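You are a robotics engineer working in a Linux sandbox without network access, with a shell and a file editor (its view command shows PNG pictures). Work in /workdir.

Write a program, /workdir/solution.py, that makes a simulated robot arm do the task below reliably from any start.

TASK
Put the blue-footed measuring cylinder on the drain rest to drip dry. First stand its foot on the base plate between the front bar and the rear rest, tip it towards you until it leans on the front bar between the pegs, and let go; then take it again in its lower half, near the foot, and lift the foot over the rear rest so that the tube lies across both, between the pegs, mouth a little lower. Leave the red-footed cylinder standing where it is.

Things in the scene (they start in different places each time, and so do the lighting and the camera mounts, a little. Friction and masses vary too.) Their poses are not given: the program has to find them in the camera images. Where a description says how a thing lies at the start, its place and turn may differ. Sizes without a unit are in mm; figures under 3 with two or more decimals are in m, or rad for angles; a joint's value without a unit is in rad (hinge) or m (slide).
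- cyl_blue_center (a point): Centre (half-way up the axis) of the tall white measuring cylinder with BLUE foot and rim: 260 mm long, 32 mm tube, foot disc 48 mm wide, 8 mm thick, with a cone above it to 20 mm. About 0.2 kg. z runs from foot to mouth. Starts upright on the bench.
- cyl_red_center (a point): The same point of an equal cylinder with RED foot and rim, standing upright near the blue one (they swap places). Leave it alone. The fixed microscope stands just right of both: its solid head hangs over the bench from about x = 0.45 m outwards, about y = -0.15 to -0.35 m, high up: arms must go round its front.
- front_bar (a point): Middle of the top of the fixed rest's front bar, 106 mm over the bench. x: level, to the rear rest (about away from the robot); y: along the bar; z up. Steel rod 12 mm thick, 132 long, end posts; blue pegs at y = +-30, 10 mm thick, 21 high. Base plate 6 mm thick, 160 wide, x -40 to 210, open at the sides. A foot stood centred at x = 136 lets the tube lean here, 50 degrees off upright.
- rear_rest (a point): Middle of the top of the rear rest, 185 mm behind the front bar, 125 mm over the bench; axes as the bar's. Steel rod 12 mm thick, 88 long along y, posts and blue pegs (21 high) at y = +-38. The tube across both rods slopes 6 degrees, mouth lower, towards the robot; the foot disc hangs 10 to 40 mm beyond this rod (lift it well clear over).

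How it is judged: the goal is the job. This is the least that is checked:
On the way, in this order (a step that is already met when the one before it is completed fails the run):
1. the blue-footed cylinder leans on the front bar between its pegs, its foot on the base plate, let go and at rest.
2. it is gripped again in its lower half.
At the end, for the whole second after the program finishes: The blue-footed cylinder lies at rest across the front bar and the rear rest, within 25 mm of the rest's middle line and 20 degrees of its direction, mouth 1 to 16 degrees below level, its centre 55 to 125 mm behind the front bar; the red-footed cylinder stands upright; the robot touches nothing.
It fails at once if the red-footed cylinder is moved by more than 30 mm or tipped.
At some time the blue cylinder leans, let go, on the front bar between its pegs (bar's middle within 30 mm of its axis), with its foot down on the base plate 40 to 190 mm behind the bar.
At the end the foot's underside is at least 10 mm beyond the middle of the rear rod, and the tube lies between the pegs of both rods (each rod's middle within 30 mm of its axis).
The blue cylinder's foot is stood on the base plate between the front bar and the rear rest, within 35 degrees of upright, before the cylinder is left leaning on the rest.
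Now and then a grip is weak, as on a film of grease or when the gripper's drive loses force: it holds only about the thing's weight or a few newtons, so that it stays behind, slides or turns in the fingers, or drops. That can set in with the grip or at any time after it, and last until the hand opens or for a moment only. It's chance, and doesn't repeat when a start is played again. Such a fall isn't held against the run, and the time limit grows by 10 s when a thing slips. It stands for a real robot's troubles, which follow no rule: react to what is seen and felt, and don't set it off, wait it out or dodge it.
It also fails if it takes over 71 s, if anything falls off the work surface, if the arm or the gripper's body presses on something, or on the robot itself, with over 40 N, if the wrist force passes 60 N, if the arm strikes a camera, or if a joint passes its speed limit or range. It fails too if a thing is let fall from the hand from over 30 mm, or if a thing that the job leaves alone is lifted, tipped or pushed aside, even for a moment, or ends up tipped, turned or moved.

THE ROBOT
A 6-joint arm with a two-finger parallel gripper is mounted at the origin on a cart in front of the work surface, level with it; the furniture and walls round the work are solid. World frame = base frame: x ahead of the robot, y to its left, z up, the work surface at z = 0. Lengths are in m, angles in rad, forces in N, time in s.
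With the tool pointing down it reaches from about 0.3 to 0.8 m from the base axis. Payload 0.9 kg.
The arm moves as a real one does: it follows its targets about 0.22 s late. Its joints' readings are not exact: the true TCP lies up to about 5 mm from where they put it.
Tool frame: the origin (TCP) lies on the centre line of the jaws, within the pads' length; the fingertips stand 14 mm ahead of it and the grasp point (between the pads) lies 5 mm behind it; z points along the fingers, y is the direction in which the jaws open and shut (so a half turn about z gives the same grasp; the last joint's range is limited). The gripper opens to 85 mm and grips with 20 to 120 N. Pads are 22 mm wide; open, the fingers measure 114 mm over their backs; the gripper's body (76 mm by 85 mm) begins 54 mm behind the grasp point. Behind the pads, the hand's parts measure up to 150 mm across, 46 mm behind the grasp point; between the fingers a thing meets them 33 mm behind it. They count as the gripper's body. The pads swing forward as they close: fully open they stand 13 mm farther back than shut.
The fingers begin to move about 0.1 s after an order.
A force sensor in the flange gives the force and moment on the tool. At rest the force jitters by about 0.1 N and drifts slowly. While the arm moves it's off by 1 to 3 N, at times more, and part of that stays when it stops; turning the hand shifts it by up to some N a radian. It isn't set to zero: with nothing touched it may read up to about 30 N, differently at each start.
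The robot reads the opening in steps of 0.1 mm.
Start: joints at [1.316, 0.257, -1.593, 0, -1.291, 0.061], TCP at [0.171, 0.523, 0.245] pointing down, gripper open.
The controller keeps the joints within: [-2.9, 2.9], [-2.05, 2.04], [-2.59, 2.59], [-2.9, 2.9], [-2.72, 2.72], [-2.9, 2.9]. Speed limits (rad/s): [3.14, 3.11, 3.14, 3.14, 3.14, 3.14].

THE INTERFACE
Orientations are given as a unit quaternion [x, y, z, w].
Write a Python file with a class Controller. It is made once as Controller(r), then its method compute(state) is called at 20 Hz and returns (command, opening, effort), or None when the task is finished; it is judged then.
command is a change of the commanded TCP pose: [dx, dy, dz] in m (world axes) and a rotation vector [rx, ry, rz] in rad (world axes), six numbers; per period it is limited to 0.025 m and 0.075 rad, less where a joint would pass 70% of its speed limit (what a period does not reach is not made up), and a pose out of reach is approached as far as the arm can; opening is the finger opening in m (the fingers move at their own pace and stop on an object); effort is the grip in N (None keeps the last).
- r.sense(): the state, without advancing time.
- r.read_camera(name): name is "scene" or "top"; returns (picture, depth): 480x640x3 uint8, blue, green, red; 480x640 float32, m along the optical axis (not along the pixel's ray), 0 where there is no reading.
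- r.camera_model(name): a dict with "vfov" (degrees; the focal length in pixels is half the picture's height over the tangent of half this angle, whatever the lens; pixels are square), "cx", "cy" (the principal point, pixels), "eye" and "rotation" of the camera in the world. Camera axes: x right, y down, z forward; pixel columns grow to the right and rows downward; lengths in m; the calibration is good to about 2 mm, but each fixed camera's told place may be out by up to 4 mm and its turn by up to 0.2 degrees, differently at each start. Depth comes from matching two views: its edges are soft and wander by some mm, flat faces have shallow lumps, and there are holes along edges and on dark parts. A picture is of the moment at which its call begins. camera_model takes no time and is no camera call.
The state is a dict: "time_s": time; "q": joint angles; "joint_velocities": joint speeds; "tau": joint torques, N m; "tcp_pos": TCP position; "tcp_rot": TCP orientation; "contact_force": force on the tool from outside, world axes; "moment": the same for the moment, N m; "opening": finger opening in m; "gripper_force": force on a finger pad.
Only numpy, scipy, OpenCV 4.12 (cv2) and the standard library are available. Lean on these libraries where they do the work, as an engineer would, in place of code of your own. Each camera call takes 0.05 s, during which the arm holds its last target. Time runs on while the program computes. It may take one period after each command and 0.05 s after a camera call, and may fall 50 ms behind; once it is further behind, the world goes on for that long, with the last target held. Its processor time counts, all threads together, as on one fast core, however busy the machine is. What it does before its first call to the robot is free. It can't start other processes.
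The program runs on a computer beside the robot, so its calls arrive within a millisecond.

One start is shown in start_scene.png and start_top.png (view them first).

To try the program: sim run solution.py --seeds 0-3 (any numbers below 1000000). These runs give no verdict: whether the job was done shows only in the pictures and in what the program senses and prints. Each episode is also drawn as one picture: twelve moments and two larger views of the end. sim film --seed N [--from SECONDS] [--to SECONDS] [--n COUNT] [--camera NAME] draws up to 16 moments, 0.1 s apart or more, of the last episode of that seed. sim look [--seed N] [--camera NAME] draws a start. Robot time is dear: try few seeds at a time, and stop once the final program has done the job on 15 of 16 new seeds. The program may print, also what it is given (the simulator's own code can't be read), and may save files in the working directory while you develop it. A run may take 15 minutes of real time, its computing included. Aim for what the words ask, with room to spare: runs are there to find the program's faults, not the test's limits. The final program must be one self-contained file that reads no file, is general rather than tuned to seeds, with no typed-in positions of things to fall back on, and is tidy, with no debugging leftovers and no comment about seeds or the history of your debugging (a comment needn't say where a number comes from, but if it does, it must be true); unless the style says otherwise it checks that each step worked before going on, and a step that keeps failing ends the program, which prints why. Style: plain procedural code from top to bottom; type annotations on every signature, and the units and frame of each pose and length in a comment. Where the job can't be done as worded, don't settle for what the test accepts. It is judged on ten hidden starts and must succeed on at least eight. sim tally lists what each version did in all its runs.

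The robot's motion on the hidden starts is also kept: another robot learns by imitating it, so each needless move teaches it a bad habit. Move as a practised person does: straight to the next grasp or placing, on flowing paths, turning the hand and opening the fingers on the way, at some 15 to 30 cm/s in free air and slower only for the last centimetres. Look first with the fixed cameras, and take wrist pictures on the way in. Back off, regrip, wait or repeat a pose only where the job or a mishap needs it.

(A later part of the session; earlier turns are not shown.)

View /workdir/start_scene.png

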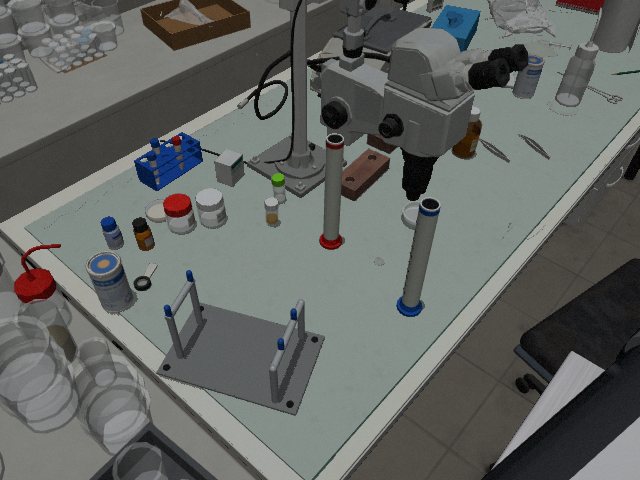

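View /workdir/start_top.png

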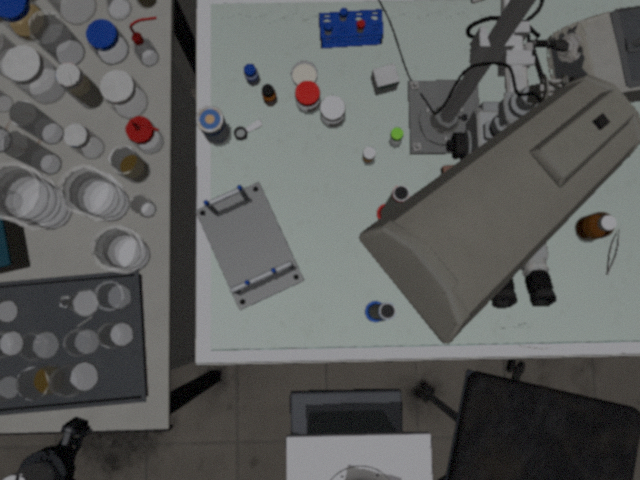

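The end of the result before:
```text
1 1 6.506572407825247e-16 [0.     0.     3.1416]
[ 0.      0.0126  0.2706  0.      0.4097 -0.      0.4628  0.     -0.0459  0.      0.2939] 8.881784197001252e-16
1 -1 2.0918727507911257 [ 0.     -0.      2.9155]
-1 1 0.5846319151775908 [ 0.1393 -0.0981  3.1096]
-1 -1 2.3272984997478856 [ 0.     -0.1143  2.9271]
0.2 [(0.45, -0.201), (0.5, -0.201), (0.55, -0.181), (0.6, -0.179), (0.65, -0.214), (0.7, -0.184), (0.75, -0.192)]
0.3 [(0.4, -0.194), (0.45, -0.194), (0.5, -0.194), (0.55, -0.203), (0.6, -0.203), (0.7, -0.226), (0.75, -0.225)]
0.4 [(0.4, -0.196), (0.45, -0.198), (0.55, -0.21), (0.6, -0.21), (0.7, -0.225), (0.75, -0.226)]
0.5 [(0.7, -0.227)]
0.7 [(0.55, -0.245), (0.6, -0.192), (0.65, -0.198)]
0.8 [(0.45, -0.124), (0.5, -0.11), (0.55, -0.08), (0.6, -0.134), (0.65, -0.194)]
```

```bash
cd /workdir; cat > solution.py <<'E'
"""Lay the blue-footed measuring cylinder on the drain rest.

The job: take the cylinder by its mouth, stand it on the base plate, tip it onto the
front bar, let go, take it near the foot and lift the foot over the rear rod. The
cameras say after every step how the cylinder lies, and that decides the next step.

Units are m, rad, N and s. Frames:
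  world  the robot's base: x ahead, y left, z up, the bench at z = 0.
  rest   on the bench under the middle of the front bar: x to the rear rod, z up.
A "hand" is the pose [x, y, z, yaw, lean] (m, rad, world) of the grasp point. The jaws
stay level, square to the heading yaw; lean tips the wrist from upright towards yaw.
A cylinder's "tilt" (rad) tips its mouth from upright away from yaw.
"""
from dataclasses import dataclass
from itertools import permutations, product
from typing import Any, Generator, NamedTuple

import cv2
import numpy as np
from scipy.interpolate import BSpline, make_interp_spline
from scipy.optimize import least_squares
from scipy.spatial import cKDTree
from scipy.spatial.transform import Rotation

Array = np.ndarray
Command = tuple[Array, float, float]
Steps = Generator[Command, None, Any]
X, Y, Z = np.eye(3)
DEG = np.pi / 180

# The cylinder (m; lengths along it count from the foot's underside).
LENGTH, TUBE_R, FOOT_R = 0.260, 0.016, 0.024
FOOT_MARK, RIM_MARK = 0.008, 0.250  # middles of the coloured foot and rim
SEEN_R = 0.014                      # the tube's radius as the soft depth pictures show it

# The drain rest (m, rest frame).
PLATE_Z, ROD_R = 0.006, 0.006
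PLATE_MIDDLE, PLATE_HALF = np.array([0.085, 0.0]), np.array([0.125, 0.080])
FRONT_ROD, REAR_ROD = np.array([0.0, 0.0, 0.100]), np.array([0.185, 0.0, 0.119])  # middles of their axes
PEGS = np.array([[0.0, 0.030, 0.1165], [0.0, -0.030, 0.1165],
                 [0.185, 0.038, 0.1355], [0.185, -0.038, 0.1355]])  # their middles
STAND_X = 0.136   # where the foot is stood
OVERHANG = 0.031  # of the foot's underside beyond the rear rod, at the end
SPAN = float(np.linalg.norm(REAR_ROD - FRONT_ROD))
LYING_TILT = float(np.arccos((FRONT_ROD[2] - REAR_ROD[2]) / SPAN))  # rad, across both rods

# The surroundings (m, world; lowest and highest corner).
SEARCHED = np.array([[0.27, -0.45, -0.02], [0.95, 0.60, 0.55]])
MICROSCOPE_HEAD = np.array([[0.45, -0.35, 0.30], [0.80, -0.15, 0.50]])  # kept out of

# The robot.
PERIOD = 0.05                         # s
TCP_AHEAD = 0.005                     # m, of the grasp point
WRIST_BEHIND = 0.289                  # m, behind the grasp point
SHOULDER = np.array([0.0, 0.0, 0.271])  # m, world
WRIST_REACH = (0.26, 0.87)            # m from the shoulder
TWIST_LIMIT = 158 * DEG               # of yaw, either side of the arm's own heading
OPEN, EMPTY = 0.064, 0.024            # m: opening to go round the tube; opening with nothing held
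GRIP_FORCE = 70.0                     # N

# The way of moving.
FREE_SPEED, CARRY_SPEED, TOUCH_SPEED = 0.28, 0.22, 0.012  # m/s
SPEED_UP, SLOW_DOWN = 0.7, 0.35       # m/s^2
AS_LENGTH = np.array([1, 1, 1, 0.22, 0.26])  # weighs a hand's change as m of path
CARRY_HEIGHT, HOVER = 0.022, 0.007    # m: foot over the bench; gap before feeling for contact
MARGIN = 0.035                        # m, wished for between hand or load and anything else
TOUCH_FORCE, BUMP_FORCE = 3.0, 28.0   # N
TRIES = 4                             # for each step


class Camera(NamedTuple):
    name: str
    eye: Array   # m, world
    rays: Array  # 480x640x3 directions (world), scaled to 1 m along the optical axis


class View(NamedTuple):
    eye: Array                       # m, world
    points: Array                    # Nx3 (m, world): all that stands above the bench
    pale: Array                      # those of them that are not black
    patches: dict[str, list[Array]]  # for "blue" and "red": the points of each patch


class Tube(NamedTuple):
    foot: Array  # m, middle of the foot's underside (world unless said otherwise)
    axis: Array  # unit vector from foot to mouth


class Rest(NamedTuple):
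    origin: Array  # m, world
    yaw: float     # rad, heading of its x axis (world)


class Grip(NamedTuple):
    along: float  # m, from the foot to the grasp point
    angle: float  # rad, between the hand and the tube: lean + tilt


@dataclass
class Cell:
    robot: Any
    state: dict[str, Any]
    target: Array  # the hand last commanded
    opening: float  # m, last commanded
    cameras: list[Camera]
    rest: Rest
    obstacles: cKDTree  # points (m, world) on everything but the bench and the blue cylinder
    grip: Grip | None = None
    stood: bool = False  # the foot has been stood on the base plate


class Mishap(Exception):
    """A step went wrong; it can be tried again."""


class GiveUp(Exception):
    """The job cannot go on."""


# ---------------------------------------------------------------- geometry

def unit(v: Array) -> Array:
    return v / np.linalg.norm(v, axis=-1, keepdims=True)


def wrap(angle: Any) -> Any:
    return (angle + np.pi) % (2 * np.pi) - np.pi


def slanted(yaw: Any, angle: Any) -> Array:
    """The unit vector (world) that is tipped by angle from upright towards the heading yaw."""
    return np.stack([np.sin(angle) * np.cos(yaw), np.sin(angle) * np.sin(yaw), np.cos(angle)], axis=-1)


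def sideways(yaw: Any) -> Array:
    """The level unit vector (world) to the left of the heading yaw."""
    return np.stack([-np.sin(yaw), np.cos(yaw), np.zeros_like(yaw)], axis=-1)


def from_rest(rest: Rest, points: Array) -> Array:
    return Rotation.from_rotvec(Z * rest.yaw).apply(points) + rest.origin


def to_rest(rest: Rest, points: Array) -> Array:
    return Rotation.from_rotvec(-Z * rest.yaw).apply(points - rest.origin)


def along_and_off(tube: Tube, points: Array) -> tuple[Array, Array]:
    """Each point's distance (m) along the axis from the foot, and off the axis."""
    along = (points - tube.foot) @ tube.axis
    return along, np.linalg.norm(points - tube.foot - along[..., None] * tube.axis, axis=-1)


def tilt_of(tube: Tube, yaw: float) -> float:
    return float(np.arctan2(-tube.axis @ slanted(yaw, np.pi / 2), tube.axis[2]))


def yaw_of(tube: Tube) -> float:
    """The heading (rad, world) from mouth to foot."""
    return float(np.arctan2(-tube.axis[1], -tube.axis[0]))


def moved(hand: Array, shift: Array) -> Array:
    """The hand shifted by a vector (m, world)."""
    return hand + np.r_[shift, 0.0, 0.0]


def backed(hand: Array, distance: float) -> Array:
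    """The hand drawn back along its fingers by a distance (m)."""
    return moved(hand, distance * slanted(hand[3], hand[4]))


def hand_for(grip: Grip, foot: Array, yaw: float, tilt: float) -> Array:
    """The hand that holds the cylinder at this tilt with its foot here (m, world)."""
    return np.r_[foot + grip.along * slanted(yaw, -tilt), yaw, grip.angle - tilt]


def grip_on(tube: Tube, hand: Array) -> Grip:
    return Grip(float(along_and_off(tube, hand[:3])[0]), hand[4] + tilt_of(tube, hand[3]))


def hand_on_edge(rest: Rest, grip: Grip, tilt: float, gap: float = 0.0) -> Array:
    """The hand that holds the cylinder with the front edge of its foot a gap (m) over the standing place."""
    foot = np.array([STAND_X - FOOT_R * (1 - np.cos(tilt)), 0.0, PLATE_Z + gap + FOOT_R * np.sin(tilt)])  # m, rest
    return hand_for(grip, from_rest(rest, foot), rest.yaw, tilt)


def hand_over_bar(rest: Rest, grip: Grip, tilt: float, behind: float, gap: float) -> Array:
    """The hand that holds the tube a gap (m) over the front bar, with a length (m) of it behind the bar."""
    foot = (from_rest(rest, FRONT_ROD) + (ROD_R + TUBE_R + gap) * slanted(rest.yaw, np.pi / 2 - tilt)
            - behind * slanted(rest.yaw, -tilt))  # m, world
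    return hand_for(grip, foot, rest.yaw, tilt)


def leaning_tilt(foot_x: float) -> float:
    """The tilt at which a cylinder stood at foot_x (m, rest) meets the front bar."""
    back, up = foot_x - FOOT_R, FRONT_ROD[2] - PLATE_Z  # m, between the foot's edge and the bar
    return float(np.arctan2(back, up) + np.arcsin((FOOT_R - TUBE_R - ROD_R) / np.hypot(back, up)))


def floor_under(rest: Rest, point: Array) -> float:
    """The height (m, world) of the plate or bench under a point (m, world)."""
    return PLATE_Z if np.all(np.abs(to_rest(rest, point)[:2] - PLATE_MIDDLE) < PLATE_HALF) else 0.0


def lies_on(rest: Rest, tube: Tube, rod: Array) -> bool:
    """Whether the tube lies on a rod (m, rest), between its pegs and with its mouth to the front."""
    along, off = along_and_off(tube, from_rest(rest, rod))
    gap = to_rest(rest, tube.foot + along * tube.axis) - rod  # m, rest
    return bool(0 < along < LENGTH and off < 0.034 and gap[2] > 0.005 and abs(gap[1]) < 0.02
                and abs(wrap(yaw_of(tube) - rest.yaw)) < 30 * DEG)


def is_leaning(rest: Rest, tube: Tube) -> bool:
    x, _, z = to_rest(rest, tube.foot)  # m, rest
    return lies_on(rest, tube, FRONT_ROD) and 0.05 < x < 0.185 and z < PLATE_Z + FOOT_R + 0.008


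def is_laid_across(rest: Rest, tube: Tube) -> bool:
    overhang = along_and_off(tube, from_rest(rest, REAR_ROD))[0]  # m
    return (lies_on(rest, tube, FRONT_ROD) and lies_on(rest, tube, REAR_ROD)
            and 0.019 < overhang < 0.042 and abs(tilt_of(tube, rest.yaw) - LYING_TILT) < 4 * DEG)


def is_upright(tube: Tube) -> bool:
    return bool(tube.axis[2] > np.cos(16 * DEG))


# ---------------------------------------------------------------- seeing

def make_camera(robot: Any, name: str) -> Camera:
    model = robot.camera_model(name)
    focal = 240 / np.tan(model["vfov"] * DEG / 2)  # pixels
    row, column = np.mgrid[:480, :640]
    rays = np.dstack([(column - model["cx"]) / focal, (row - model["cy"]) / focal, np.ones(row.shape)])
    rays = rays @ Rotation.from_quat(model["rotation"]).as_matrix().T
    return Camera(name, np.array(model["eye"]), rays.astype(np.float32))


def level_camera(camera: Camera, depth: Array) -> Camera:
    """Correct the camera's height so that it sees the bench at z = 0."""
    points = (camera.rays[::3, ::3] * depth[::3, ::3, None]).reshape(-1, 3) + camera.eye  # m, world
    bench = np.all((points > SEARCHED[0]) & (points < [*SEARCHED[1, :2], 0.012]), axis=1)
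    return camera._replace(eye=camera.eye - Z * np.median(points[bench, 2]))


def colour_mask(picture: Array, colour: str) -> Array:
    if colour == "red":  # swapping the channels moves red to the hue of pure blue
        return cv2.inRange(cv2.cvtColor(picture, cv2.COLOR_RGB2HSV), (112, 110, 35), (128, 255, 255))
    return cv2.inRange(cv2.cvtColor(picture, cv2.COLOR_BGR2HSV), (102, 105, 35), (122, 255, 255))


def make_view(camera: Camera, picture: Array, depth: Array) -> View:
    cloud = cv2.add(camera.rays * depth[..., None], (*camera.eye, 0))  # m, world
    valid = (cv2.inRange(cloud, tuple(SEARCHED[0]), tuple(SEARCHED[1])) > 0) & (depth > 0)
    step = cv2.morphologyEx(depth, cv2.MORPH_GRADIENT, np.ones((3, 3), np.uint8))  # m
    solid = valid & (step < 0.015) & (cloud[..., 2] > 0.014)
    patches = {}
    for colour in ("blue", "red"):
        labels = cv2.connectedComponents(colour_mask(picture, colour))[1]
        chosen = valid & (labels > 0)
        points, labels = cloud[chosen], labels[chosen]
        patches[colour] = [points[labels == label] for label in np.unique(labels)]
    points = cloud[solid]
    return View(camera.eye, points, points[picture[..., 1][solid] > 48], patches)


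def find_rest(camera: Camera, picture: Array) -> Rest | None:
    """The rest, from where the sight lines to at least three of its pegs cross their heights."""
    _, _, stats, centres = cv2.connectedComponentsWithStats(colour_mask(picture, "blue"))
    centres = centres[(stats[:, cv2.CC_STAT_AREA] >= 4) & (stats[:, cv2.CC_STAT_AREA] <= 130)]
    rays = np.array([cv2.getRectSubPix(camera.rays, (1, 1), tuple(c)) for c in centres]).reshape(-1, 3)
    # spots[peg, patch]: where that patch would be if it were that peg (m, world; then as x + iy)
    spots = camera.eye + rays * ((PEGS[:, 2, None] - camera.eye[2]) / rays[:, 2])[..., None]
    spots = spots[:, np.all((spots[0] > SEARCHED[0]) & (spots[0] < SEARCHED[1]), axis=1)] @ [1, 1j, 0]
    pegs = PEGS @ [1, 1j, 0]
    best, best_score = None, 0.0
    for (front, rear), (i, j) in product(((0, 2), (1, 3)), permutations(range(spots.shape[1]), 2)):
        spin = (spots[rear, j] - spots[front, i]) / (pegs[rear] - pegs[front])
        if abs(abs(spin) - 1) > 0.04 or spin.real < 0:
            continue
        miss = np.abs(spots - (spots[front, i] + spin * (pegs - pegs[front]))[:, None])  # m
        found = np.flatnonzero(miss.min(axis=1) < 0.005)
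        score = len(found) - 10 * miss.min(axis=1)[found].sum()
        if len(found) >= 3 and score > best_score:
            best, best_score = (pegs[found], spots[found, miss.argmin(axis=1)[found]]), score
    if best is None:
        return None
    model, seen = best
    yaw = float(np.angle(np.vdot(model - model.mean(), seen - seen.mean())))
    origin = seen.mean() - np.exp(1j * yaw) * model.mean()
    return Rest(np.array([origin.real, origin.imag, 0.0]), yaw)


def guess_axis(marks: list[Array], cores: Array) -> Tube | None:
    """The line from a coloured mark that the cores (both m, world) fill best; it may start at either end."""
    best, best_score = None, 8.0
    for mark in marks:
        offsets = (cores - mark).astype(np.float32)
        reach = np.linalg.norm(offsets, axis=1)
        offsets, reach = offsets[reach < 0.24], reach[reach < 0.24]
        far = offsets[reach > 0.09]
        guesses = [(offset, 0.0) for offset in far[::len(far) // 100 + 1]]  # direction, bonus
        guesses += [(other - mark, 5.0) for other in marks
                    if abs(np.linalg.norm(other - mark) - (RIM_MARK - FOOT_MARK)) < 0.02]
        if abs(mark[2] - RIM_MARK) < 0.015:  # as high as the rim of a standing cylinder
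            guesses.append((-Z, 5.0))
        if not guesses:
            continue
        axes = unit(np.array([direction for direction, _ in guesses], np.float32))
        along = axes @ offsets.T
        guess, point = np.nonzero((along > 0) & (reach ** 2 - along ** 2 < SEEN_R ** 2))
        filled = np.zeros((len(axes), 16))  # points in each 15 mm of each line
        np.add.at(filled, (guess, np.minimum(along[guess, point] / 0.015, 15).astype(int)), 1)
        score = np.minimum(filled / 10, 1).sum(axis=1) + [bonus for _, bonus in guesses]
        if score.max() > best_score:
            best, best_score = Tube(mark, unit(axes[score.argmax()].astype(float))), score.max()
    return best


def fit_axis(guess: Tube, points: Array, band: float, stiffness: float) -> Tube | None:
    """Fit the tube to the points (m, world) within a band (m) of the guess; stiffness resists turning it."""
    along, off = along_and_off(guess, points)
    skin = points[(along > 0.02) & (along < 0.22) & (off < TUBE_R + band)]
    if len(skin) < 80:
        return None
    across = np.linalg.svd(guess.axis[None])[2][1:]  # two directions square to the axis

    def shifted(p: Array) -> Tube:
        return Tube(guess.foot + p[:2] @ across, unit(guess.axis + p[2:] @ across / LENGTH / stiffness))

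    def misfit(p: Array) -> Array:
        return np.r_[along_and_off(shifted(p), skin)[1] - SEEN_R, p[2:]]

    return shifted(least_squares(misfit, np.zeros(4), loss="soft_l1", f_scale=0.002, x_scale=0.001, max_nfev=6).x)


def find_tube(views: list[View], colour: str, rest: Rest) -> Tube | None:
    """The cylinder of this colour, however it stands or lies."""
    pegs = cKDTree(from_rest(rest, PEGS))
    patches, marks, cores = [], [], []  # m, world; marks and cores are pushed from the skin to the axis
    for view in views:
        cores.append(view.pale[::3] + 0.8 * TUBE_R * unit(view.pale[::3] - view.eye))
        for patch in view.patches[colour]:
            patch = patch[pegs.query(patch)[0] > 0.017] if len(patch) >= 10 else []
            if len(patch) >= 10 and np.linalg.norm(patch.std(axis=0)) < 0.026:
                middle = np.median(patch, axis=0)
                patches.append(patch)
                marks.append(middle + 0.8 * TUBE_R * unit(middle - view.eye))
    line, points = guess_axis(marks, np.vstack(cores)), np.vstack([view.pale for view in views])
    line = line and fit_axis(line, points, 0.012, 1.0)
    line = line and fit_axis(line, points, 0.006, 1.0)
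    if line and abs(line.axis[2]) > np.cos(4 * DEG):  # as good as upright
        plumb = Z * np.sign(line.axis[2])
        line = fit_axis(Tube(line.foot + 0.1 * (line.axis - plumb), plumb), points, 0.006, 1e3)
    if line is None:
        return None

    along, off = along_and_off(line, np.vstack(patches))
    foot = along[(off < 0.03) & (np.abs(along) < 0.025)]  # m along the line, of the colour at each end
    rim = along[(off < 0.03) & (np.abs(along - (RIM_MARK - FOOT_MARK)) < 0.025)]
    # The foot is the lower end or, of a lying cylinder, the end that shows more colour.
    if line.axis[2] < 0 if abs(line.axis[2]) > 0.4 else len(rim) > len(foot):
        line, foot, rim = Tube(line.foot, -line.axis), -rim, -foot
    shifts = [np.median(end) - mark for end, mark in ((foot, FOOT_MARK), (rim, RIM_MARK)) if len(end) >= 10]
    return Tube(line.foot + np.mean(shifts) * line.axis, line.axis) if shifts else None


def look(cell: Cell, cameras: int = 2) -> Tube | None:
    """The blue cylinder now, as the scene camera or both cameras see it."""
    views = [make_view(camera, *cell.robot.read_camera(camera.name)) for camera in cell.cameras[:cameras]]
    return find_tube(views, "blue", cell.rest)


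def map_obstacles(views: list[View], rest: Rest, blue: Tube, red: Tube) -> cKDTree:
    """Points (m, world) on all that is seen, with models for the rest, the red cylinder and the microscope."""
    points = np.vstack([view.points for view in views])
    keep = np.any(np.abs(to_rest(rest, points)[:, :2] - PLATE_MIDDLE) > PLATE_HALF + 0.02, axis=1)
    for tube in (blue, red):
        keep &= along_and_off(tube, points)[1] > 0.05
    cubes = np.ravel_multi_index(((points[keep] - SEARCHED[0]) / 0.01).astype(int).T, (128, 128, 128))
    _, first, count = np.unique(cubes, return_index=True, return_counts=True)
    parts = [points[keep][first[count >= 5]]]  # one point for each well-filled 10 mm cube

    for rod, half, top in ((FRONT_ROD, 0.066, 0.0), (REAR_ROD, 0.038, 0.021)):  # m, rest
        for side in (-1, 1):
            end = rod + side * half * Y
            parts.append(from_rest(rest, np.linspace(end * [1, 1, 0], end + top * Z, 14)))
            parts.append(from_rest(rest, np.linspace(rod, end, 8)))
    parts.append(from_rest(rest, PEGS + 0.006 * Z))
    ring = slanted(np.arange(8) * np.pi / 4, np.full(8, np.pi / 2))
    parts += [red.foot + FOOT_R * ring] + [red.foot + height * Z + TUBE_R * ring for height in np.linspace(0, LENGTH, 27)]
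    parts.append(np.array(list(product(*np.linspace(*MICROSCOPE_HEAD, 14).T))))
    return cKDTree(np.vstack(parts))


def survey(robot: Any) -> tuple[Cell, Tube]:
    """Take the first pictures and find everything in them."""
    cameras = [make_camera(robot, name) for name in ("scene", "top")]
    frames = [robot.read_camera(camera.name) for camera in cameras]
    cameras = [level_camera(camera, depth) for camera, (_, depth) in zip(cameras, frames)]
    sightings = [find_rest(camera, picture) for camera, (picture, _) in zip(cameras, frames)]
    found = [seen for seen in sightings if seen]
    if not found:
        raise GiveUp("the drain rest is not to be seen")
    rest = Rest(np.mean([seen.origin for seen in found], axis=0), float(np.mean([seen.yaw for seen in found])))
    # Each camera's place is a little out: shift them until they agree on the rest.
    cameras = [camera._replace(eye=camera.eye + rest.origin - seen.origin) if seen else camera
               for camera, seen in zip(cameras, sightings)]
    views = [make_view(camera, *frame) for camera, frame in zip(cameras, frames)]
    blue, red = (find_tube(views[:1], colour, rest) or find_tube(views, colour, rest) for colour in ("blue", "red"))
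    if blue is None or red is None:
        raise GiveUp("the two cylinders are not both to be seen")
    state = robot.sense()
    obstacles = map_obstacles(views, rest, blue, red)
    return Cell(robot, state, sensed_hand(state, 0.0), state["opening"], cameras, rest, obstacles), blue


# ---------------------------------------------------------------- choosing paths

def spline(controls: Array, count: int) -> Array:
    """Hands along the smooth path from the first control hand to the last, drawn by those between."""
    degree = min(3, len(controls) - 1)
    knots = np.r_[np.zeros(degree), np.linspace(0, 1, len(controls) - degree + 1), np.ones(degree)]
    return BSpline(knots, controls, degree)(np.linspace(0, 1, count))


def clearances(cell: Cell, hands: Array, grip: Grip | None, loose: Tube | None) -> Array:
    """The room (m) round balls that cover the hand and the held cylinder: a row of them for each hand."""
    half = TUBE_R if grip else OPEN / 2
    # Behind the grasp point, to its side, radius (m): fingers and knuckles, then body and wrist.
    pairs = [(-0.008, half + 0.008, 0.011), (0.012, half + 0.008, 0.012), (0.046, half + 0.018, 0.020)]
    balls = np.array([(back, sign * side, radius) for back, side, radius in pairs for sign in (-1, 1)]
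                     + [(0.085, 0, 0.048), (0.14, 0, 0.048), (0.2, 0, 0.045), (WRIST_BEHIND, 0, 0.085)])
    yaw, lean, radii = hands[:, 3], hands[:, 4], balls[:, 2]
    centres = (hands[:, None, :3] + balls[:, :1] * slanted(yaw, lean)[:, None]
               + balls[:, 1:2] * sideways(yaw)[:, None])  # m, world
    stretch = np.linalg.norm(centres[:, -1] - SHOULDER, axis=1)
    room = [np.minimum(stretch - WRIST_REACH[0], WRIST_REACH[1] - stretch)[:, None]]
    if loose:  # the fingers are meant to come close to it
        along, off = along_and_off(loose, centres)
        room.append(2.5 * (np.hypot(np.maximum(off - TUBE_R, 0), along - np.clip(along, 0, LENGTH)) - radii))
    if grip:
        stations = np.linspace(0.004, LENGTH - 0.01, 10)[:, None] - grip.along  # m along the tube
        centres = np.hstack([centres, hands[:, None, :3] + stations * slanted(yaw, lean - grip.angle)[:, None]])
        radii = np.r_[radii, FOOT_R, np.full(9, TUBE_R)]
    room.append(cell.obstacles.query(centres, distance_upper_bound=0.085 + MARGIN)[0] - radii)
    return np.hstack(room)


def best_path(cell: Cell, choices: list[list[Array]], grip: Grip | None, loose: Tube | None) -> list[Array]:
    """Of these lists of control hands, each starting from the target, the one that is short and keeps clear."""
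    paths = np.array([spline(np.array([cell.target, *controls]), 28) for controls in choices])
    lengths = np.linalg.norm(np.diff(paths, axis=1) * AS_LENGTH, axis=2)  # m
    room = clearances(cell, paths[:, 1:].reshape(-1, 5), grip, loose).reshape(*lengths.shape, -1)
    crowding = (np.maximum(1 - room / MARGIN, 0) ** 4).sum(axis=2)
    best = int(np.argmin((lengths * (1 + 20 * crowding)).sum(axis=1)))
    if room[best].min() < -0.008:
        raise Mishap("there is no clear way for the hand")
    return choices[best]


def ways_to(cell: Cell, grasp: Array) -> list[list[Array]]:
    """Paths up, over and along the fingers down to a grasp; a straight one if it is at hand."""
    start, entry = cell.target, backed(grasp, 0.07)
    if np.linalg.norm((grasp - start) * AS_LENGTH) < 0.04:
        return [[grasp]]
    ways = []
    for height in {min(max(start[2], entry[2]) + rise, 0.37) for rise in (0.025, 0.06, 0.14, 0.3)}:  # m, world
        over = [start + (backed(grasp, 0.1) - start) * [part, part, 0, turned, turned]
                for part, turned in ((0.0, 0.0), (0.35, 0.4), (0.85, 0.9))]
        ways.append([moved(hand, (height - start[2]) * Z) for hand in over] + [entry, grasp])
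    return ways


def low_ways_to_plate(cell: Cell, grip: Grip) -> list[list[Array]]:
    """Paths that carry the upright cylinder just over the bench and in at an open side of the rest."""
    start, goal = cell.target, hand_on_edge(cell.rest, grip, 0.0, HOVER)
    over = moved(goal, (CARRY_HEIGHT - PLATE_Z - HOVER) * Z)
    side = np.sign(to_rest(cell.rest, start[:3])[1])
    ways = [[(start + over) / 2, over, goal]]
    for door_x, part, swerve in product((0.06, 0.09, 0.12), (0.15, 0.5), (-0.16, -0.1, -0.05, 0.0, 0.05, 0.1, 0.16)):
        door = np.r_[from_rest(cell.rest, np.array([door_x, side * 0.07, over[2]])), over[3:]]  # x, y: m, rest
        aside = swerve * np.cross(Z, unit(door[:3] - start[:3]))  # m, world
        ways.append([moved(start + part * (door - start), aside), (door + start) / 2 + (door - start) / 4
                     + np.r_[aside / 3, 0, 0], door, over, goal])
    return ways


def high_ways_to_plate(cell: Cell, grip: Grip, tilt: float) -> list[list[Array]]:
    """Paths that draw a fallen cylinder free, raise it and bring its foot down on the plate at this tilt."""
    start, goal = cell.target, hand_on_edge(cell.rest, grip, tilt, HOVER)
    along, beside = slanted(start[3], np.pi / 2), sideways(start[3])
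    ways = []
    for draw, height, back, raised in product(
            (0 * X, -0.1 * along, -0.22 * along, 0.15 * along, 0.12 * beside, -0.12 * beside),
            (0.3, 0.37), (0.0, 0.1), (0.0, 1.0)):  # m, world; m, world; m towards the robot; part of the lean
        free = moved(start, draw + 0.015 * Z)
        up = np.r_[free[:2], height, free[3], free[4] + raised * (goal[4] - free[4])]
        above = np.r_[goal[:2], height, goal[3:]]
        between = moved((up + above) / 2, -back * X)
        ways.append([moved(start, 0.015 * Z), free, moved(free, 0.03 * Z), up, between, above,
                     moved(goal, 0.04 * Z), goal])
    return ways


# ---------------------------------------------------------------- moving

def tcp_of(hand: Array) -> tuple[Array, Rotation]:
    """The TCP's position (m, world) and orientation (world)."""
    return backed(hand, -TCP_AHEAD)[:3], Rotation.from_euler("ZYX", [hand[3], hand[4], np.pi])


def sensed_hand(state: dict[str, Any], near_yaw: float) -> Array:
    yaw, lean, _ = Rotation.from_quat(state["tcp_rot"]).as_euler("ZYX")
    return backed(np.r_[state["tcp_pos"], near_yaw + wrap(yaw - near_yaw), lean], TCP_AHEAD)


def hand_now(cell: Cell) -> Array:
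    return sensed_hand(cell.state, cell.target[3])


def send(cell: Cell, hand: Array) -> Steps:
    """Spend one period commanding this hand, or as much of the way to it as a period allows."""
    change = hand - cell.target
    hand = cell.target + change / max(1, np.linalg.norm(change[:3]) / 0.024, np.linalg.norm(change[3:]) / 0.072)
    (old_position, old_turn), (position, turn) = tcp_of(cell.target), tcp_of(hand)
    cell.target = hand
    yield np.r_[position - old_position, (turn * old_turn.inv()).as_rotvec()], cell.opening, GRIP_FORCE


def wait(cell: Cell, seconds: float) -> Steps:
    for _ in range(round(seconds / PERIOD)):
        yield from send(cell, cell.target)


def check_feel(cell: Cell, calm_force: Array) -> None:
    """Raise a Mishap if the fingers have lost their load or the force (N, world) has left its calm value."""
    if cell.grip and cell.state["opening"] < EMPTY:
        raise Mishap("the cylinder has left the fingers")
    if np.linalg.norm(cell.state["contact_force"] - calm_force) > BUMP_FORCE:
        raise Mishap("the hand has run into something")


def check_grip(cell: Cell) -> Tube | None:
    """Look at the held cylinder, and raise a Mishap if it has slid or turned in the fingers."""
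    hand, tube = hand_now(cell), look(cell, cameras=1)
    if tube and along_and_off(tube, hand[:3])[1] < 0.06:
        seen = grip_on(tube, hand)
        sunk = (hand[:3] - tube.foot) @ np.cross(sideways(hand[3]), tube.axis)  # m, across the pads
        if abs(seen.along - cell.grip.along) > 0.01 or abs(seen.angle - cell.grip.angle) > 7 * DEG or abs(sunk) > 0.014:
            raise Mishap("the cylinder has slipped in the fingers")
        return tube
    return None


def glide(cell: Cell, controls: list[Array], speed: float, watched: bool = False) -> Steps:
    """Command the smooth path from the target to the last control hand; if watched, check the grip on the way."""
    path = spline(np.array([cell.target, *controls]), 150)
    lengths = np.linalg.norm(np.diff(path, axis=0) * AS_LENGTH, axis=1) + 1e-7  # m
    done = np.r_[0, np.cumsum(lengths)]
    speeds = np.minimum(speed, np.sqrt(2 * np.minimum(SPEED_UP * done, SLOW_DOWN * (done[-1] - done))))
    times = np.r_[0, np.cumsum(2 * lengths / (speeds[1:] + speeds[:-1]))]
    hand_at = make_interp_spline(times, path, k=1)
    calm_force, clock, count = cell.state["contact_force"], 0.0, 0
    while clock < times[-1]:
        count += 1
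        # A picture holds the target for a second period, so the command before it leads by half of one.
        periods = 2 if watched and count % 5 == 0 and clock + 3 * PERIOD < times[-1] else 1
        yield from send(cell, hand_at(min(clock + (periods + 1) * PERIOD / 2, times[-1])))
        clock += periods * PERIOD
        check_feel(cell, calm_force)
        if periods == 2:
            check_grip(cell)


def arrive(cell: Cell, tolerance: float) -> Steps:
    """Wait until the arm is within a tolerance (m) of its target, and make up once for motion that was cut short."""
    goal = cell.target
    for _ in range(2):
        for _ in range(10):
            if np.linalg.norm((hand_now(cell) - goal) * AS_LENGTH) < tolerance:
                return
            yield from send(cell, goal)
        cell.target = hand_now(cell)
        yield from glide(cell, [goal], CARRY_SPEED)
    raise Mishap("the arm does not reach its target")


def feel_down(cell: Cell, depth: float) -> Steps:
    """Lower the hand by at most a depth (m) until its load bears on something; returns whether it does."""
    calm_force, goal = cell.state["contact_force"], moved(cell.target, -depth * Z)
    for _ in range(round(depth / TOUCH_SPEED / PERIOD) + 4):
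        yield from send(cell, moved(cell.target, -min(TOUCH_SPEED * PERIOD, cell.target[2] - goal[2]) * Z))
        check_feel(cell, calm_force)
        if cell.state["contact_force"][2] - calm_force[2] > TOUCH_FORCE:
            yield from send(cell, np.r_[cell.target[:2], hand_now(cell)[2] + 0.0005, cell.target[3:]])
            return True
    return False


def take(cell: Cell, tube: Tube, grasps: list[Array]) -> Steps:
    """Go to the best of these grasps (hands), check that the cylinder has stayed put, and close the fingers."""
    cell.opening = OPEN
    yield from glide(cell, best_path(cell, [way for grasp in grasps for way in ways_to(cell, grasp)], None, tube),
                     FREE_SPEED)
    seen, grip = look(cell, cameras=1), grip_on(tube, cell.target)
    if seen and np.linalg.norm(seen.foot + grip.along * seen.axis - tube.foot - grip.along * tube.axis) > 0.012:
        raise Mishap("the cylinder has moved before it was gripped")
    yield from arrive(cell, 0.004)
    cell.opening = 0.0
    for _ in range(20):
        yield from send(cell, cell.target)
        if cell.state["gripper_force"] > GRIP_FORCE / 2 or cell.state["opening"] < EMPTY:
            break
    if not EMPTY < cell.state["opening"] < 2 * TUBE_R + 0.006:
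        raise Mishap("the fingers have not closed on the tube")
    cell.grip = grip


def let_go(cell: Cell) -> Steps:
    cell.grip, cell.opening = None, OPEN
    for _ in range(20):
        yield from send(cell, cell.target)
        if cell.state["opening"] > OPEN - 0.004:
            return
    raise GiveUp("the fingers do not open")


# ---------------------------------------------------------------- the steps of the job

def reachable_yaw(point: Array, yaw: float) -> float:
    """The nearest yaw (rad, world) to which the last joint can turn the hand at a point (m, world)."""
    heading = np.arctan2(point[1], point[0])
    return float(heading + np.clip(wrap(yaw - heading), -TWIST_LIMIT, TWIST_LIMIT))


def grasp_across(tube: Tube, along: float, angle: float) -> Array:
    """The hand that grips a slanting or lying tube from above, a length (m) from its foot."""
    point = tube.foot + along * tube.axis  # m, world
    point[2] = max(point[2], 0.028)  # keeps the fingertips off the bench
    yaw = reachable_yaw(point, yaw_of(tube))
    return np.r_[point, yaw, angle - tilt_of(tube, yaw)]


def bring_to_plate(cell: Cell, tube: Tube) -> Steps:
    """Take the cylinder near its mouth and bring its foot to just over the standing place."""
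    if is_upright(tube):
        # The wrist leans away from the robot at the rest, so that the tipping keeps it within reach.
        point = tube.foot + (LENGTH - 0.021) * tube.axis  # m, world
        yaws = [cell.target[3], *(cell.rest.yaw + np.arange(-20, 90, 20) * DEG)]
        yield from take(cell, tube, [np.r_[point, yaw, 20 * DEG] for yaw in yaws])
        rise = max(CARRY_HEIGHT - tube.foot[2], 0.016)  # m
        yield from glide(cell, [moved(cell.target, rise * Z)], CARRY_SPEED)
        path = best_path(cell, low_ways_to_plate(cell, cell.grip), cell.grip, None)
        yield from arrive(cell, 0.008)
        check_grip(cell)
    else:
        yield from take(cell, tube, [grasp_across(tube, along, 70 * DEG) for along in (0.19, 0.21, 0.235)])
        path = best_path(cell, high_ways_to_plate(cell, cell.grip, 26 * DEG), cell.grip, None)
    yield from glide(cell, path, CARRY_SPEED, watched=True)


def stand_on_plate(cell: Cell) -> Steps:
    """Line the held cylinder up with the pegs and set its foot down; returns the force (N, world) before that."""
    yield from arrive(cell, 0.004)
    hand, tube = hand_now(cell), check_grip(cell)
    if tube is None:
        raise Mishap("the held cylinder is not to be seen")
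    # The jaws centre the tube, so any sideways offset is one between cameras and arm: take it out.
    side = sideways(cell.rest.yaw)
    shift = side * np.clip((hand[:3] - tube.foot - 0.17 * tube.axis) @ side, -0.01, 0.01)  # m, world
    cell.cameras = [camera._replace(eye=camera.eye + shift) for camera in cell.cameras]
    cell.rest = cell.rest._replace(origin=cell.rest.origin + shift)
    yield from send(cell, moved(cell.target, shift))
    free_force = cell.state["contact_force"]
    if not (yield from feel_down(cell, HOVER + 0.008)):
        raise Mishap("the foot is not felt to meet the plate")
    cell.stood = True
    return free_force


def tip_onto_bar(cell: Cell, free_force: Array) -> Steps:
    """Roll the cylinder over the edge of its foot, pressing lightly on the plate, until it meets the front bar."""
    first, meets = cell.grip.angle - cell.target[4], leaning_tilt(STAND_X)  # rad of tilt
    creep = 4.5 * DEG  # rad/s
    seconds = 0.6 + (meets - first) / (45 * DEG)
    sweep = make_interp_spline([0, seconds], [first, meets - 2.5 * DEG], bc_type=([(1, 0.0)], [(1, creep)]))
    lift = cell.target[2] - hand_on_edge(cell.rest, cell.grip, first)[2]  # m, over the plate as modelled
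    lowest, calm_force = lift - 0.006, free_force
    off_bar = slanted(cell.rest.yaw, np.pi / 2 - meets)  # the way in which the bar pushes (world)
    for clock in np.arange(PERIOD, seconds + 6 * DEG / creep, PERIOD):
        force = cell.state["contact_force"]
        if cell.grip.angle - hand_now(cell)[4] < meets - 3.5 * DEG:
            lift = max(lift + np.clip(3e-5 * (force[2] - free_force[2] - 5.0), -0.0002, 0.0005), lowest)
            calm_force = (calm_force + force) / 2
        elif (force - calm_force) @ off_bar > TOUCH_FORCE:
            yield from send(cell, hand_now(cell))
            return
        tilt = float(sweep(min(clock, seconds))) + creep * max(clock - seconds, 0)
        yield from send(cell, hand_on_edge(cell.rest, cell.grip, tilt, lift))
        check_feel(cell, free_force)


def lean_on_bar(cell: Cell, tube: Tube) -> Steps:
    """First step: stand the cylinder on the plate, tip it onto the front bar and let go."""
    yield from bring_to_plate(cell, tube)
    free_force = yield from stand_on_plate(cell)
    yield from tip_onto_bar(cell, free_force)
    yield from let_go(cell)


def lay_across(cell: Cell, tube: Tube) -> Steps:
    """Second step: take the tube near its foot, swing the foot up and back over the rear rod, and lay it down."""
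    rest, tilt = cell.rest, tilt_of(tube, cell.rest.yaw)
    behind = float(along_and_off(tube, from_rest(rest, FRONT_ROD))[0])  # m of tube behind the front bar
    # Gripped this far (m) from the foot, the hand clears the rear rod now and at the end.
    along = float(np.clip(behind - 0.11 if tilt < 85 * DEG else behind - SPAN + 0.045, 0.074, 0.12))
    yield from take(cell, tube, [grasp_across(tube, along, 70 * DEG)])
    swung, high, last = min(behind, 0.148), LYING_TILT + 8 * DEG, SPAN + OVERHANG  # m, rad, m
    if tilt < 85 * DEG:  # the foot comes up in front of the rear rod
        stations = [(tilt + 4 * DEG, swung), ((tilt + high) / 2, swung), (high - 6 * DEG, swung), (high, swung)]
    else:
        stations = [(high, behind)]
    stations += [(high, (stations[-1][1] + last) / 2), (high, last), (LYING_TILT + 1 * DEG, last)]
    path = [hand_over_bar(rest, cell.grip, *station, 0.009) for station in stations]
    yield from glide(cell, [*path, hand_over_bar(rest, cell.grip, LYING_TILT, last, HOVER)], CARRY_SPEED, watched=True)
    yield from arrive(cell, 0.004)
    check_grip(cell)
    yield from feel_down(cell, HOVER + 0.006)
    yield from let_go(cell)
    yield from glide(cell, [backed(cell.target, 0.07)], FREE_SPEED)
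    yield from arrive(cell, 0.01)


def set_down(cell: Cell) -> Steps:
    """Put a cylinder that has slipped in the fingers down at the nearest place where it will stay."""
    hand, tube, rest = hand_now(cell), look(cell), cell.rest
    if tube is None or along_and_off(tube, hand[:3])[1] > 0.04:
        raise Mishap("the held cylinder is not to be seen")
    grip = cell.grip = grip_on(tube, hand)
    tilt, floor = tilt_of(tube, hand[3]), floor_under(rest, tube.foot)  # rad; m, world
    behind, off_bar = along_and_off(tube, from_rest(rest, FRONT_ROD))  # m
    if off_bar < 0.05 and tilt > 85 * DEG and behind > SPAN - 0.005:  # the foot is over the rear rod
        high, last = LYING_TILT + 5 * DEG, SPAN + OVERHANG  # rad, m
        path = [hand_over_bar(rest, grip, *station, 0.004) for station in ((high, behind), (high, last), (LYING_TILT, last))]
    elif off_bar < 0.05 and 0.1 < behind < LENGTH:  # back to leaning
        meets, swung = leaning_tilt(STAND_X), min(behind, 0.148)  # rad, m
        path = [hand_over_bar(rest, grip, angle, swung, 0.004) for angle in np.linspace(tilt, meets + 1 * DEG, 3)]
    elif abs(tilt) < 35 * DEG:  # upright, where the foot is
        path = [hand_for(grip, np.r_[tube.foot[:2], min(tube.foot[2], floor + 0.004)], hand[3], 0.0)]
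    else:
        lowest = min(tube.foot[2] - FOOT_R, tube.foot[2] + LENGTH * tube.axis[2] - TUBE_R)  # m, world
        path = [moved(hand, -max(lowest - floor - 0.004, 0.0) * Z)]
    yield from glide(cell, path, 0.15)
    yield from arrive(cell, 0.004)
    yield from feel_down(cell, 0.008)


def recover(cell: Cell) -> Steps:
    """After a mishap: stop, set down what is still held, and open the fingers."""
    stop = hand_now(cell) + 0.3 * (cell.target - hand_now(cell))
    for _ in range(7):
        yield from send(cell, stop)
    if cell.grip and cell.state["opening"] > EMPTY:
        try:
            yield from set_down(cell)
        except Mishap as mishap:
            print(f"While setting down: {mishap}.")
            yield from send(cell, hand_now(cell))
    yield from let_go(cell)


def look_until_still(cell: Cell) -> Steps:
    """Return the cylinder once it has come to rest; raise the hand if it is in the way of the cameras."""
    before = None
    for count in range(24):
        tube = look(cell)
        if tube and before and np.linalg.norm(np.r_[tube.foot - before.foot, 0.1 * (tube.axis - before.axis)]) < 0.005:
            return tube
        if tube is None and count in (2, 8):
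            clear = np.r_[cell.target[:2] * (1.0 if count == 2 else 0.7), max(cell.target[2], 0.34), cell.target[3:]]
            yield from glide(cell, [backed(cell.target, 0.04), clear], FREE_SPEED)
        before = tube
        yield from wait(cell, 0.15)
    raise GiveUp("the blue cylinder is not to be seen at rest")


def do_job(cell: Cell, tube: Tube) -> Steps:
    """Do the step that the cylinder's pose calls for, until it lies across the rest."""
    leaned, tries = False, {lean_on_bar: 0, lay_across: 0}
    trouble = ""
    while not (leaned and is_laid_across(cell.rest, tube)):
        leaned = leaned or (cell.stood and is_leaning(cell.rest, tube))
        step = lay_across if leaned and lies_on(cell.rest, tube, FRONT_ROD) else lean_on_bar
        tries[step] += 1
        if tries[step] > TRIES:
            raise GiveUp(f"{step.__name__} has failed {TRIES} times; last, {trouble}")
        try:
            yield from step(cell, tube)
            tube, trouble = look(cell), "the cylinder did not stay where it was put"
            if tube and (is_leaning(cell.rest, tube) or is_laid_across(cell.rest, tube)):
                continue
            print(f"After {step.__name__}: {trouble}.")
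        except Mishap as mishap:
            trouble = str(mishap)
            print(f"In {step.__name__}: {trouble}.")
            yield from recover(cell)
        tube = yield from look_until_still(cell)
    print("Done: the blue cylinder lies across the drain rest.")


class Controller:
    def __init__(self, robot: Any) -> None:
        self.robot = robot
        self.cell: Cell | None = None
        self.steps: Steps | None = None

    def compute(self, state: dict[str, Any]) -> Command | None:
        try:
            if self.cell is None:
                self.cell, blue = survey(self.robot)
                self.steps = do_job(self.cell, blue)
            self.cell.state = state
            return next(self.steps, None)
        except (GiveUp, Mishap) as reason:
            print(f"Stopped: {reason}.")
            return None
E
cat > t2.py <<'E'
from u import D
from solution import *
import solution as S, time, pickle
np.set_printoptions(precision=1,suppress=True,linewidth=160)
class Rb:
    def __init__(s,d): s.d=d
    def camera_model(s,n): return s.d[n+'_m']
    def read_camera(s,n): return s.d[n][0]
    def sense(s): return s.d['state']
ims=[]
def px(p): return (int((.6-p[1])*600),int((.95-p[0])*600))
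bp=S.best_path
def best(cell,ch,g,l):
    t=time.time();r=bp(cell,ch,g,l);t=time.time()-t
    P=spline(np.array([cell.target,*r]),60);c=clearances(cell,P,g,l)
    print('   path',len(ch),'t %.3f'%t,'reach %.3f'%c[:,0].min(),'min %.3f'%c[:,1:].min(),np.unravel_index(c[:,1:].argmin(),c[:,1:].shape)[1],'zmax %.3f'%P[:,2].max(),np.degrees(P[-1,3:]))
    cv2.polylines(im,[np.array([px(p) for p in P])],False,(0,0,255) if g else (0,160,0));return r
S.best_path=best
for d in D:
    t=time.time();cell,b=survey(Rb(d));print(b.foot*1e3,b.axis,cell.rest.origin*1e3,round(time.time()-t,3),cell.obstacles.n)
    im=np.full((480,600,3),255,np.uint8)
    for p in cell.obstacles.data: cv2.circle(im,px(p),1,(int(min(p[2]*800,255)),0,0),-1)
    point=b.foot+.239*b.axis
    gs=[np.r_[point,y,20*DEG] for y in [cell.target[3],*(cell.rest.yaw + np.arange(-20, 90, 20) * DEG)]]
    r=best(cell,[w for g in gs for w in ways_to(cell,g)],None,b);g=grip_on(b,r[-1]);cell.target=moved(r[-1],.022*Z)
    best(cell,low_ways_to_plate(cell,g),g,None)
    cell.target=hand_on_edge(cell.rest,g,leaning_tilt(.136));tb=Tube(cell.target[:3]-g.along*slanted(cell.rest.yaw,-leaning_tilt(.136)),slanted(cell.rest.yaw,-leaning_tilt(.136)))
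    best(cell,ways_to(cell,grasp_across(tb,.074,70*DEG)),None,tb)
    ims.append(im)
cv2.imwrite('z.png',np.vstack([np.hstack((ims+ims)[i*3:i*3+3]) for i in range(3)]))
log,pics,rest,cams=pickle.load(open('log0.pkl','rb'));rest=Rest(rest[:3,3],np.arctan2(rest[1,0],rest[0,0]));cams=[Camera(*c) for c in cams]
for k,(fr,st) in pics.items():
  for n in(1,2):
    t=time.time();T=find_tube([make_view(c,*f) for c,f in zip(cams[:n],fr)],'blue',rest);h=sensed_hand(st,0);g=grip_on(T,h)
    print(k,n,to_rest(rest,T.foot)*1e3,'tilt %.1f'%(tilt_of(T,rest.yaw)/DEG),'grip %.1f %.1f off %.1f'%(g.along*1e3,g.angle/DEG,along_and_off(T,h[:3])[1]*1e3),is_leaning(rest,T),is_laid_across(rest,T),'%.3f'%(time.time()-t))
E
OMP_NUM_THREADS=1 python3 t2.py
```

View /workdir/z.png

```text
[ 583.6 -112.7    1.3] [-0.  0.  1.] [484.9 220.1   0. ] 0.12 7166
   path 21 t 0.007 reach 0.237 min 0.019 16 zmax 0.331 [96.3 20. ]
   path 43 t 0.025 reach 0.065 min 0.018 6 zmax 0.262 [36.3 20. ]
   path 4 t 0.001 reach 0.107 min 0.031 3 zmax 0.201 [36.3 19.2]
[ 636.6 -126.1    0.5] [-0.  0.  1.] [463.8  88.9   0. ] 0.095 7026
   path 21 t 0.007 reach 0.198 min 0.005 16 zmax 0.330 [100.3  20. ]
   path 43 t 0.026 reach 0.121 min 0.005 6 zmax 0.261 [20.3 20. ]
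   path 4 t 0.001 reach 0.051 min 0.031 3 zmax 0.201 [20.3 19.2]
[619.1 -97.4  -0.1] [-0.  0.  1.] [473.4 181.6   0. ] 0.086 6971
   path 21 t 0.008 reach 0.180 min 0.029 0 zmax 0.330 [81.6 20. ]
   path 43 t 0.030 reach 0.086 min 0.034 14 zmax 0.261 [21.6 20. ]
   path 4 t 0.001 reach 0.078 min 0.031 2 zmax 0.201 [21.6 19.2]
[ 713.1 -105.1    2.2] [-0.  0.  1.] [464.1 172.8   0. ] 0.085 7212
   path 21 t 0.008 reach 0.110 min 0.026 16 zmax 0.332 [90.2 20. ]
   path 43 t 0.025 reach 0.099 min 0.026 6 zmax 0.263 [30.2 20. ]
   path 4 t 0.001 reach 0.072 min 0.031 3 zmax 0.201 [30.2 19.2]
[590.5  -5.6   1.4] [-0.  0.  1.] [504.1 191.7   0. ] 0.083 7308
   path 21 t 0.007 reach 0.193 min 0.029 0 zmax 0.331 [81.4 20. ]
   path 43 t 0.025 reach 0.056 min 0.034 14 zmax 0.262 [21.4 20. ]
   path 4 t 0.001 reach 0.107 min 0.031 2 zmax 0.201 [21.4 19.2]
[569.8 -44.4   1.9] [-0. -0.  1.] [488.  181.5   0. ] 0.08 7067
   path 21 t 0.006 reach 0.226 min 0.030 0 zmax 0.332 [86.6 20. ]
   path 43 t 0.014 reach 0.074 min 0.034 14 zmax 0.263 [26.6 20. ]
   path 4 t 0.001 reach 0.092 min 0.031 3 zmax 0.201 [26.6 19.2]
[ 433.9 -110.6    0.5] [-0. -0.  1.] [501.5 209.1   0. ] 0.084 7121
   path 21 t 0.005 reach 0.244 min 0.022 16 zmax 0.330 [85. 20.]
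   path 43 t 0.025 reach 0.052 min 0.022 6 zmax 0.261 [25. 20.]
   path 4 t 0.001 reach 0.111 min 0.031 3 zmax 0.201 [25.  19.2]
[ 598.  -117.     0.6] [-0. -0.  1.] [490.3 214.8   0. ] 0.081 7176
   path 21 t 0.007 reach 0.203 min 0.015 16 zmax 0.330 [84. 20.]
   path 43 t 0.024 reach 0.059 min 0.015 6 zmax 0.262 [24. 20.]
   path 4 t 0.001 reach 0.103 min 0.031 3 zmax 0.201 [24.  19.2]
grip 1 [-195.9 -262.6    2.7] tilt 0.0 grip 237.1 20.0 off 2.1 False False 0.040
grip 2 [-195.9 -262.6    2.7] tilt 0.0 grip 237.1 20.0 off 2.1 False False 0.050
hover 1 [137.8  -0.5  15.1] tilt 0.0 grip 238.9 20.0 off 2.0 False False 0.034
hover 2 [137.8  -0.5  15.7] tilt 0.0 grip 238.4 20.0 off 2.0 False False 0.052
stood 1 [138.7   0.1   8.3] tilt -0.0 grip 237.5 19.9 off 2.5 False False 0.038
stood 2 [138.7   0.1   8.6] tilt -0.0 grip 237.2 19.9 off 2.5 False False 0.058
tipped 1 [132.    0.4  30. ] tilt 50.7 grip 240.6 20.6 off 3.7 True False 0.034
tipped 2 [132.5   0.9  28.1] tilt 50.8 grip 242.3 20.7 off 1.9 True False 0.061
lean 1 [132.4   0.8  25.7] tilt 51.9 grip 307.7 22.0 off 30.5 True False 0.031
lean 2 [132.6   0.6  25.7] tilt 52.3 grip 307.7 22.4 off 32.3 True False 0.055
above 1 [214.8  -1.5 147.8] tilt 95.6 grip 73.6 69.5 off 4.3 False True 0.035
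above 2 [214.4  -1.9 148.3] tilt 95.8 grip 73.3 69.7 off 4.2 False True 0.060
end 1 [215.9  -0.4 145.1] tilt 95.9 grip 101.5 70.0 off 77.6 False True 0.035
end 2 [215.5  -0.2 144.7] tilt 95.9 grip 101.3 69.9 off 77.8 False True 0.057
```

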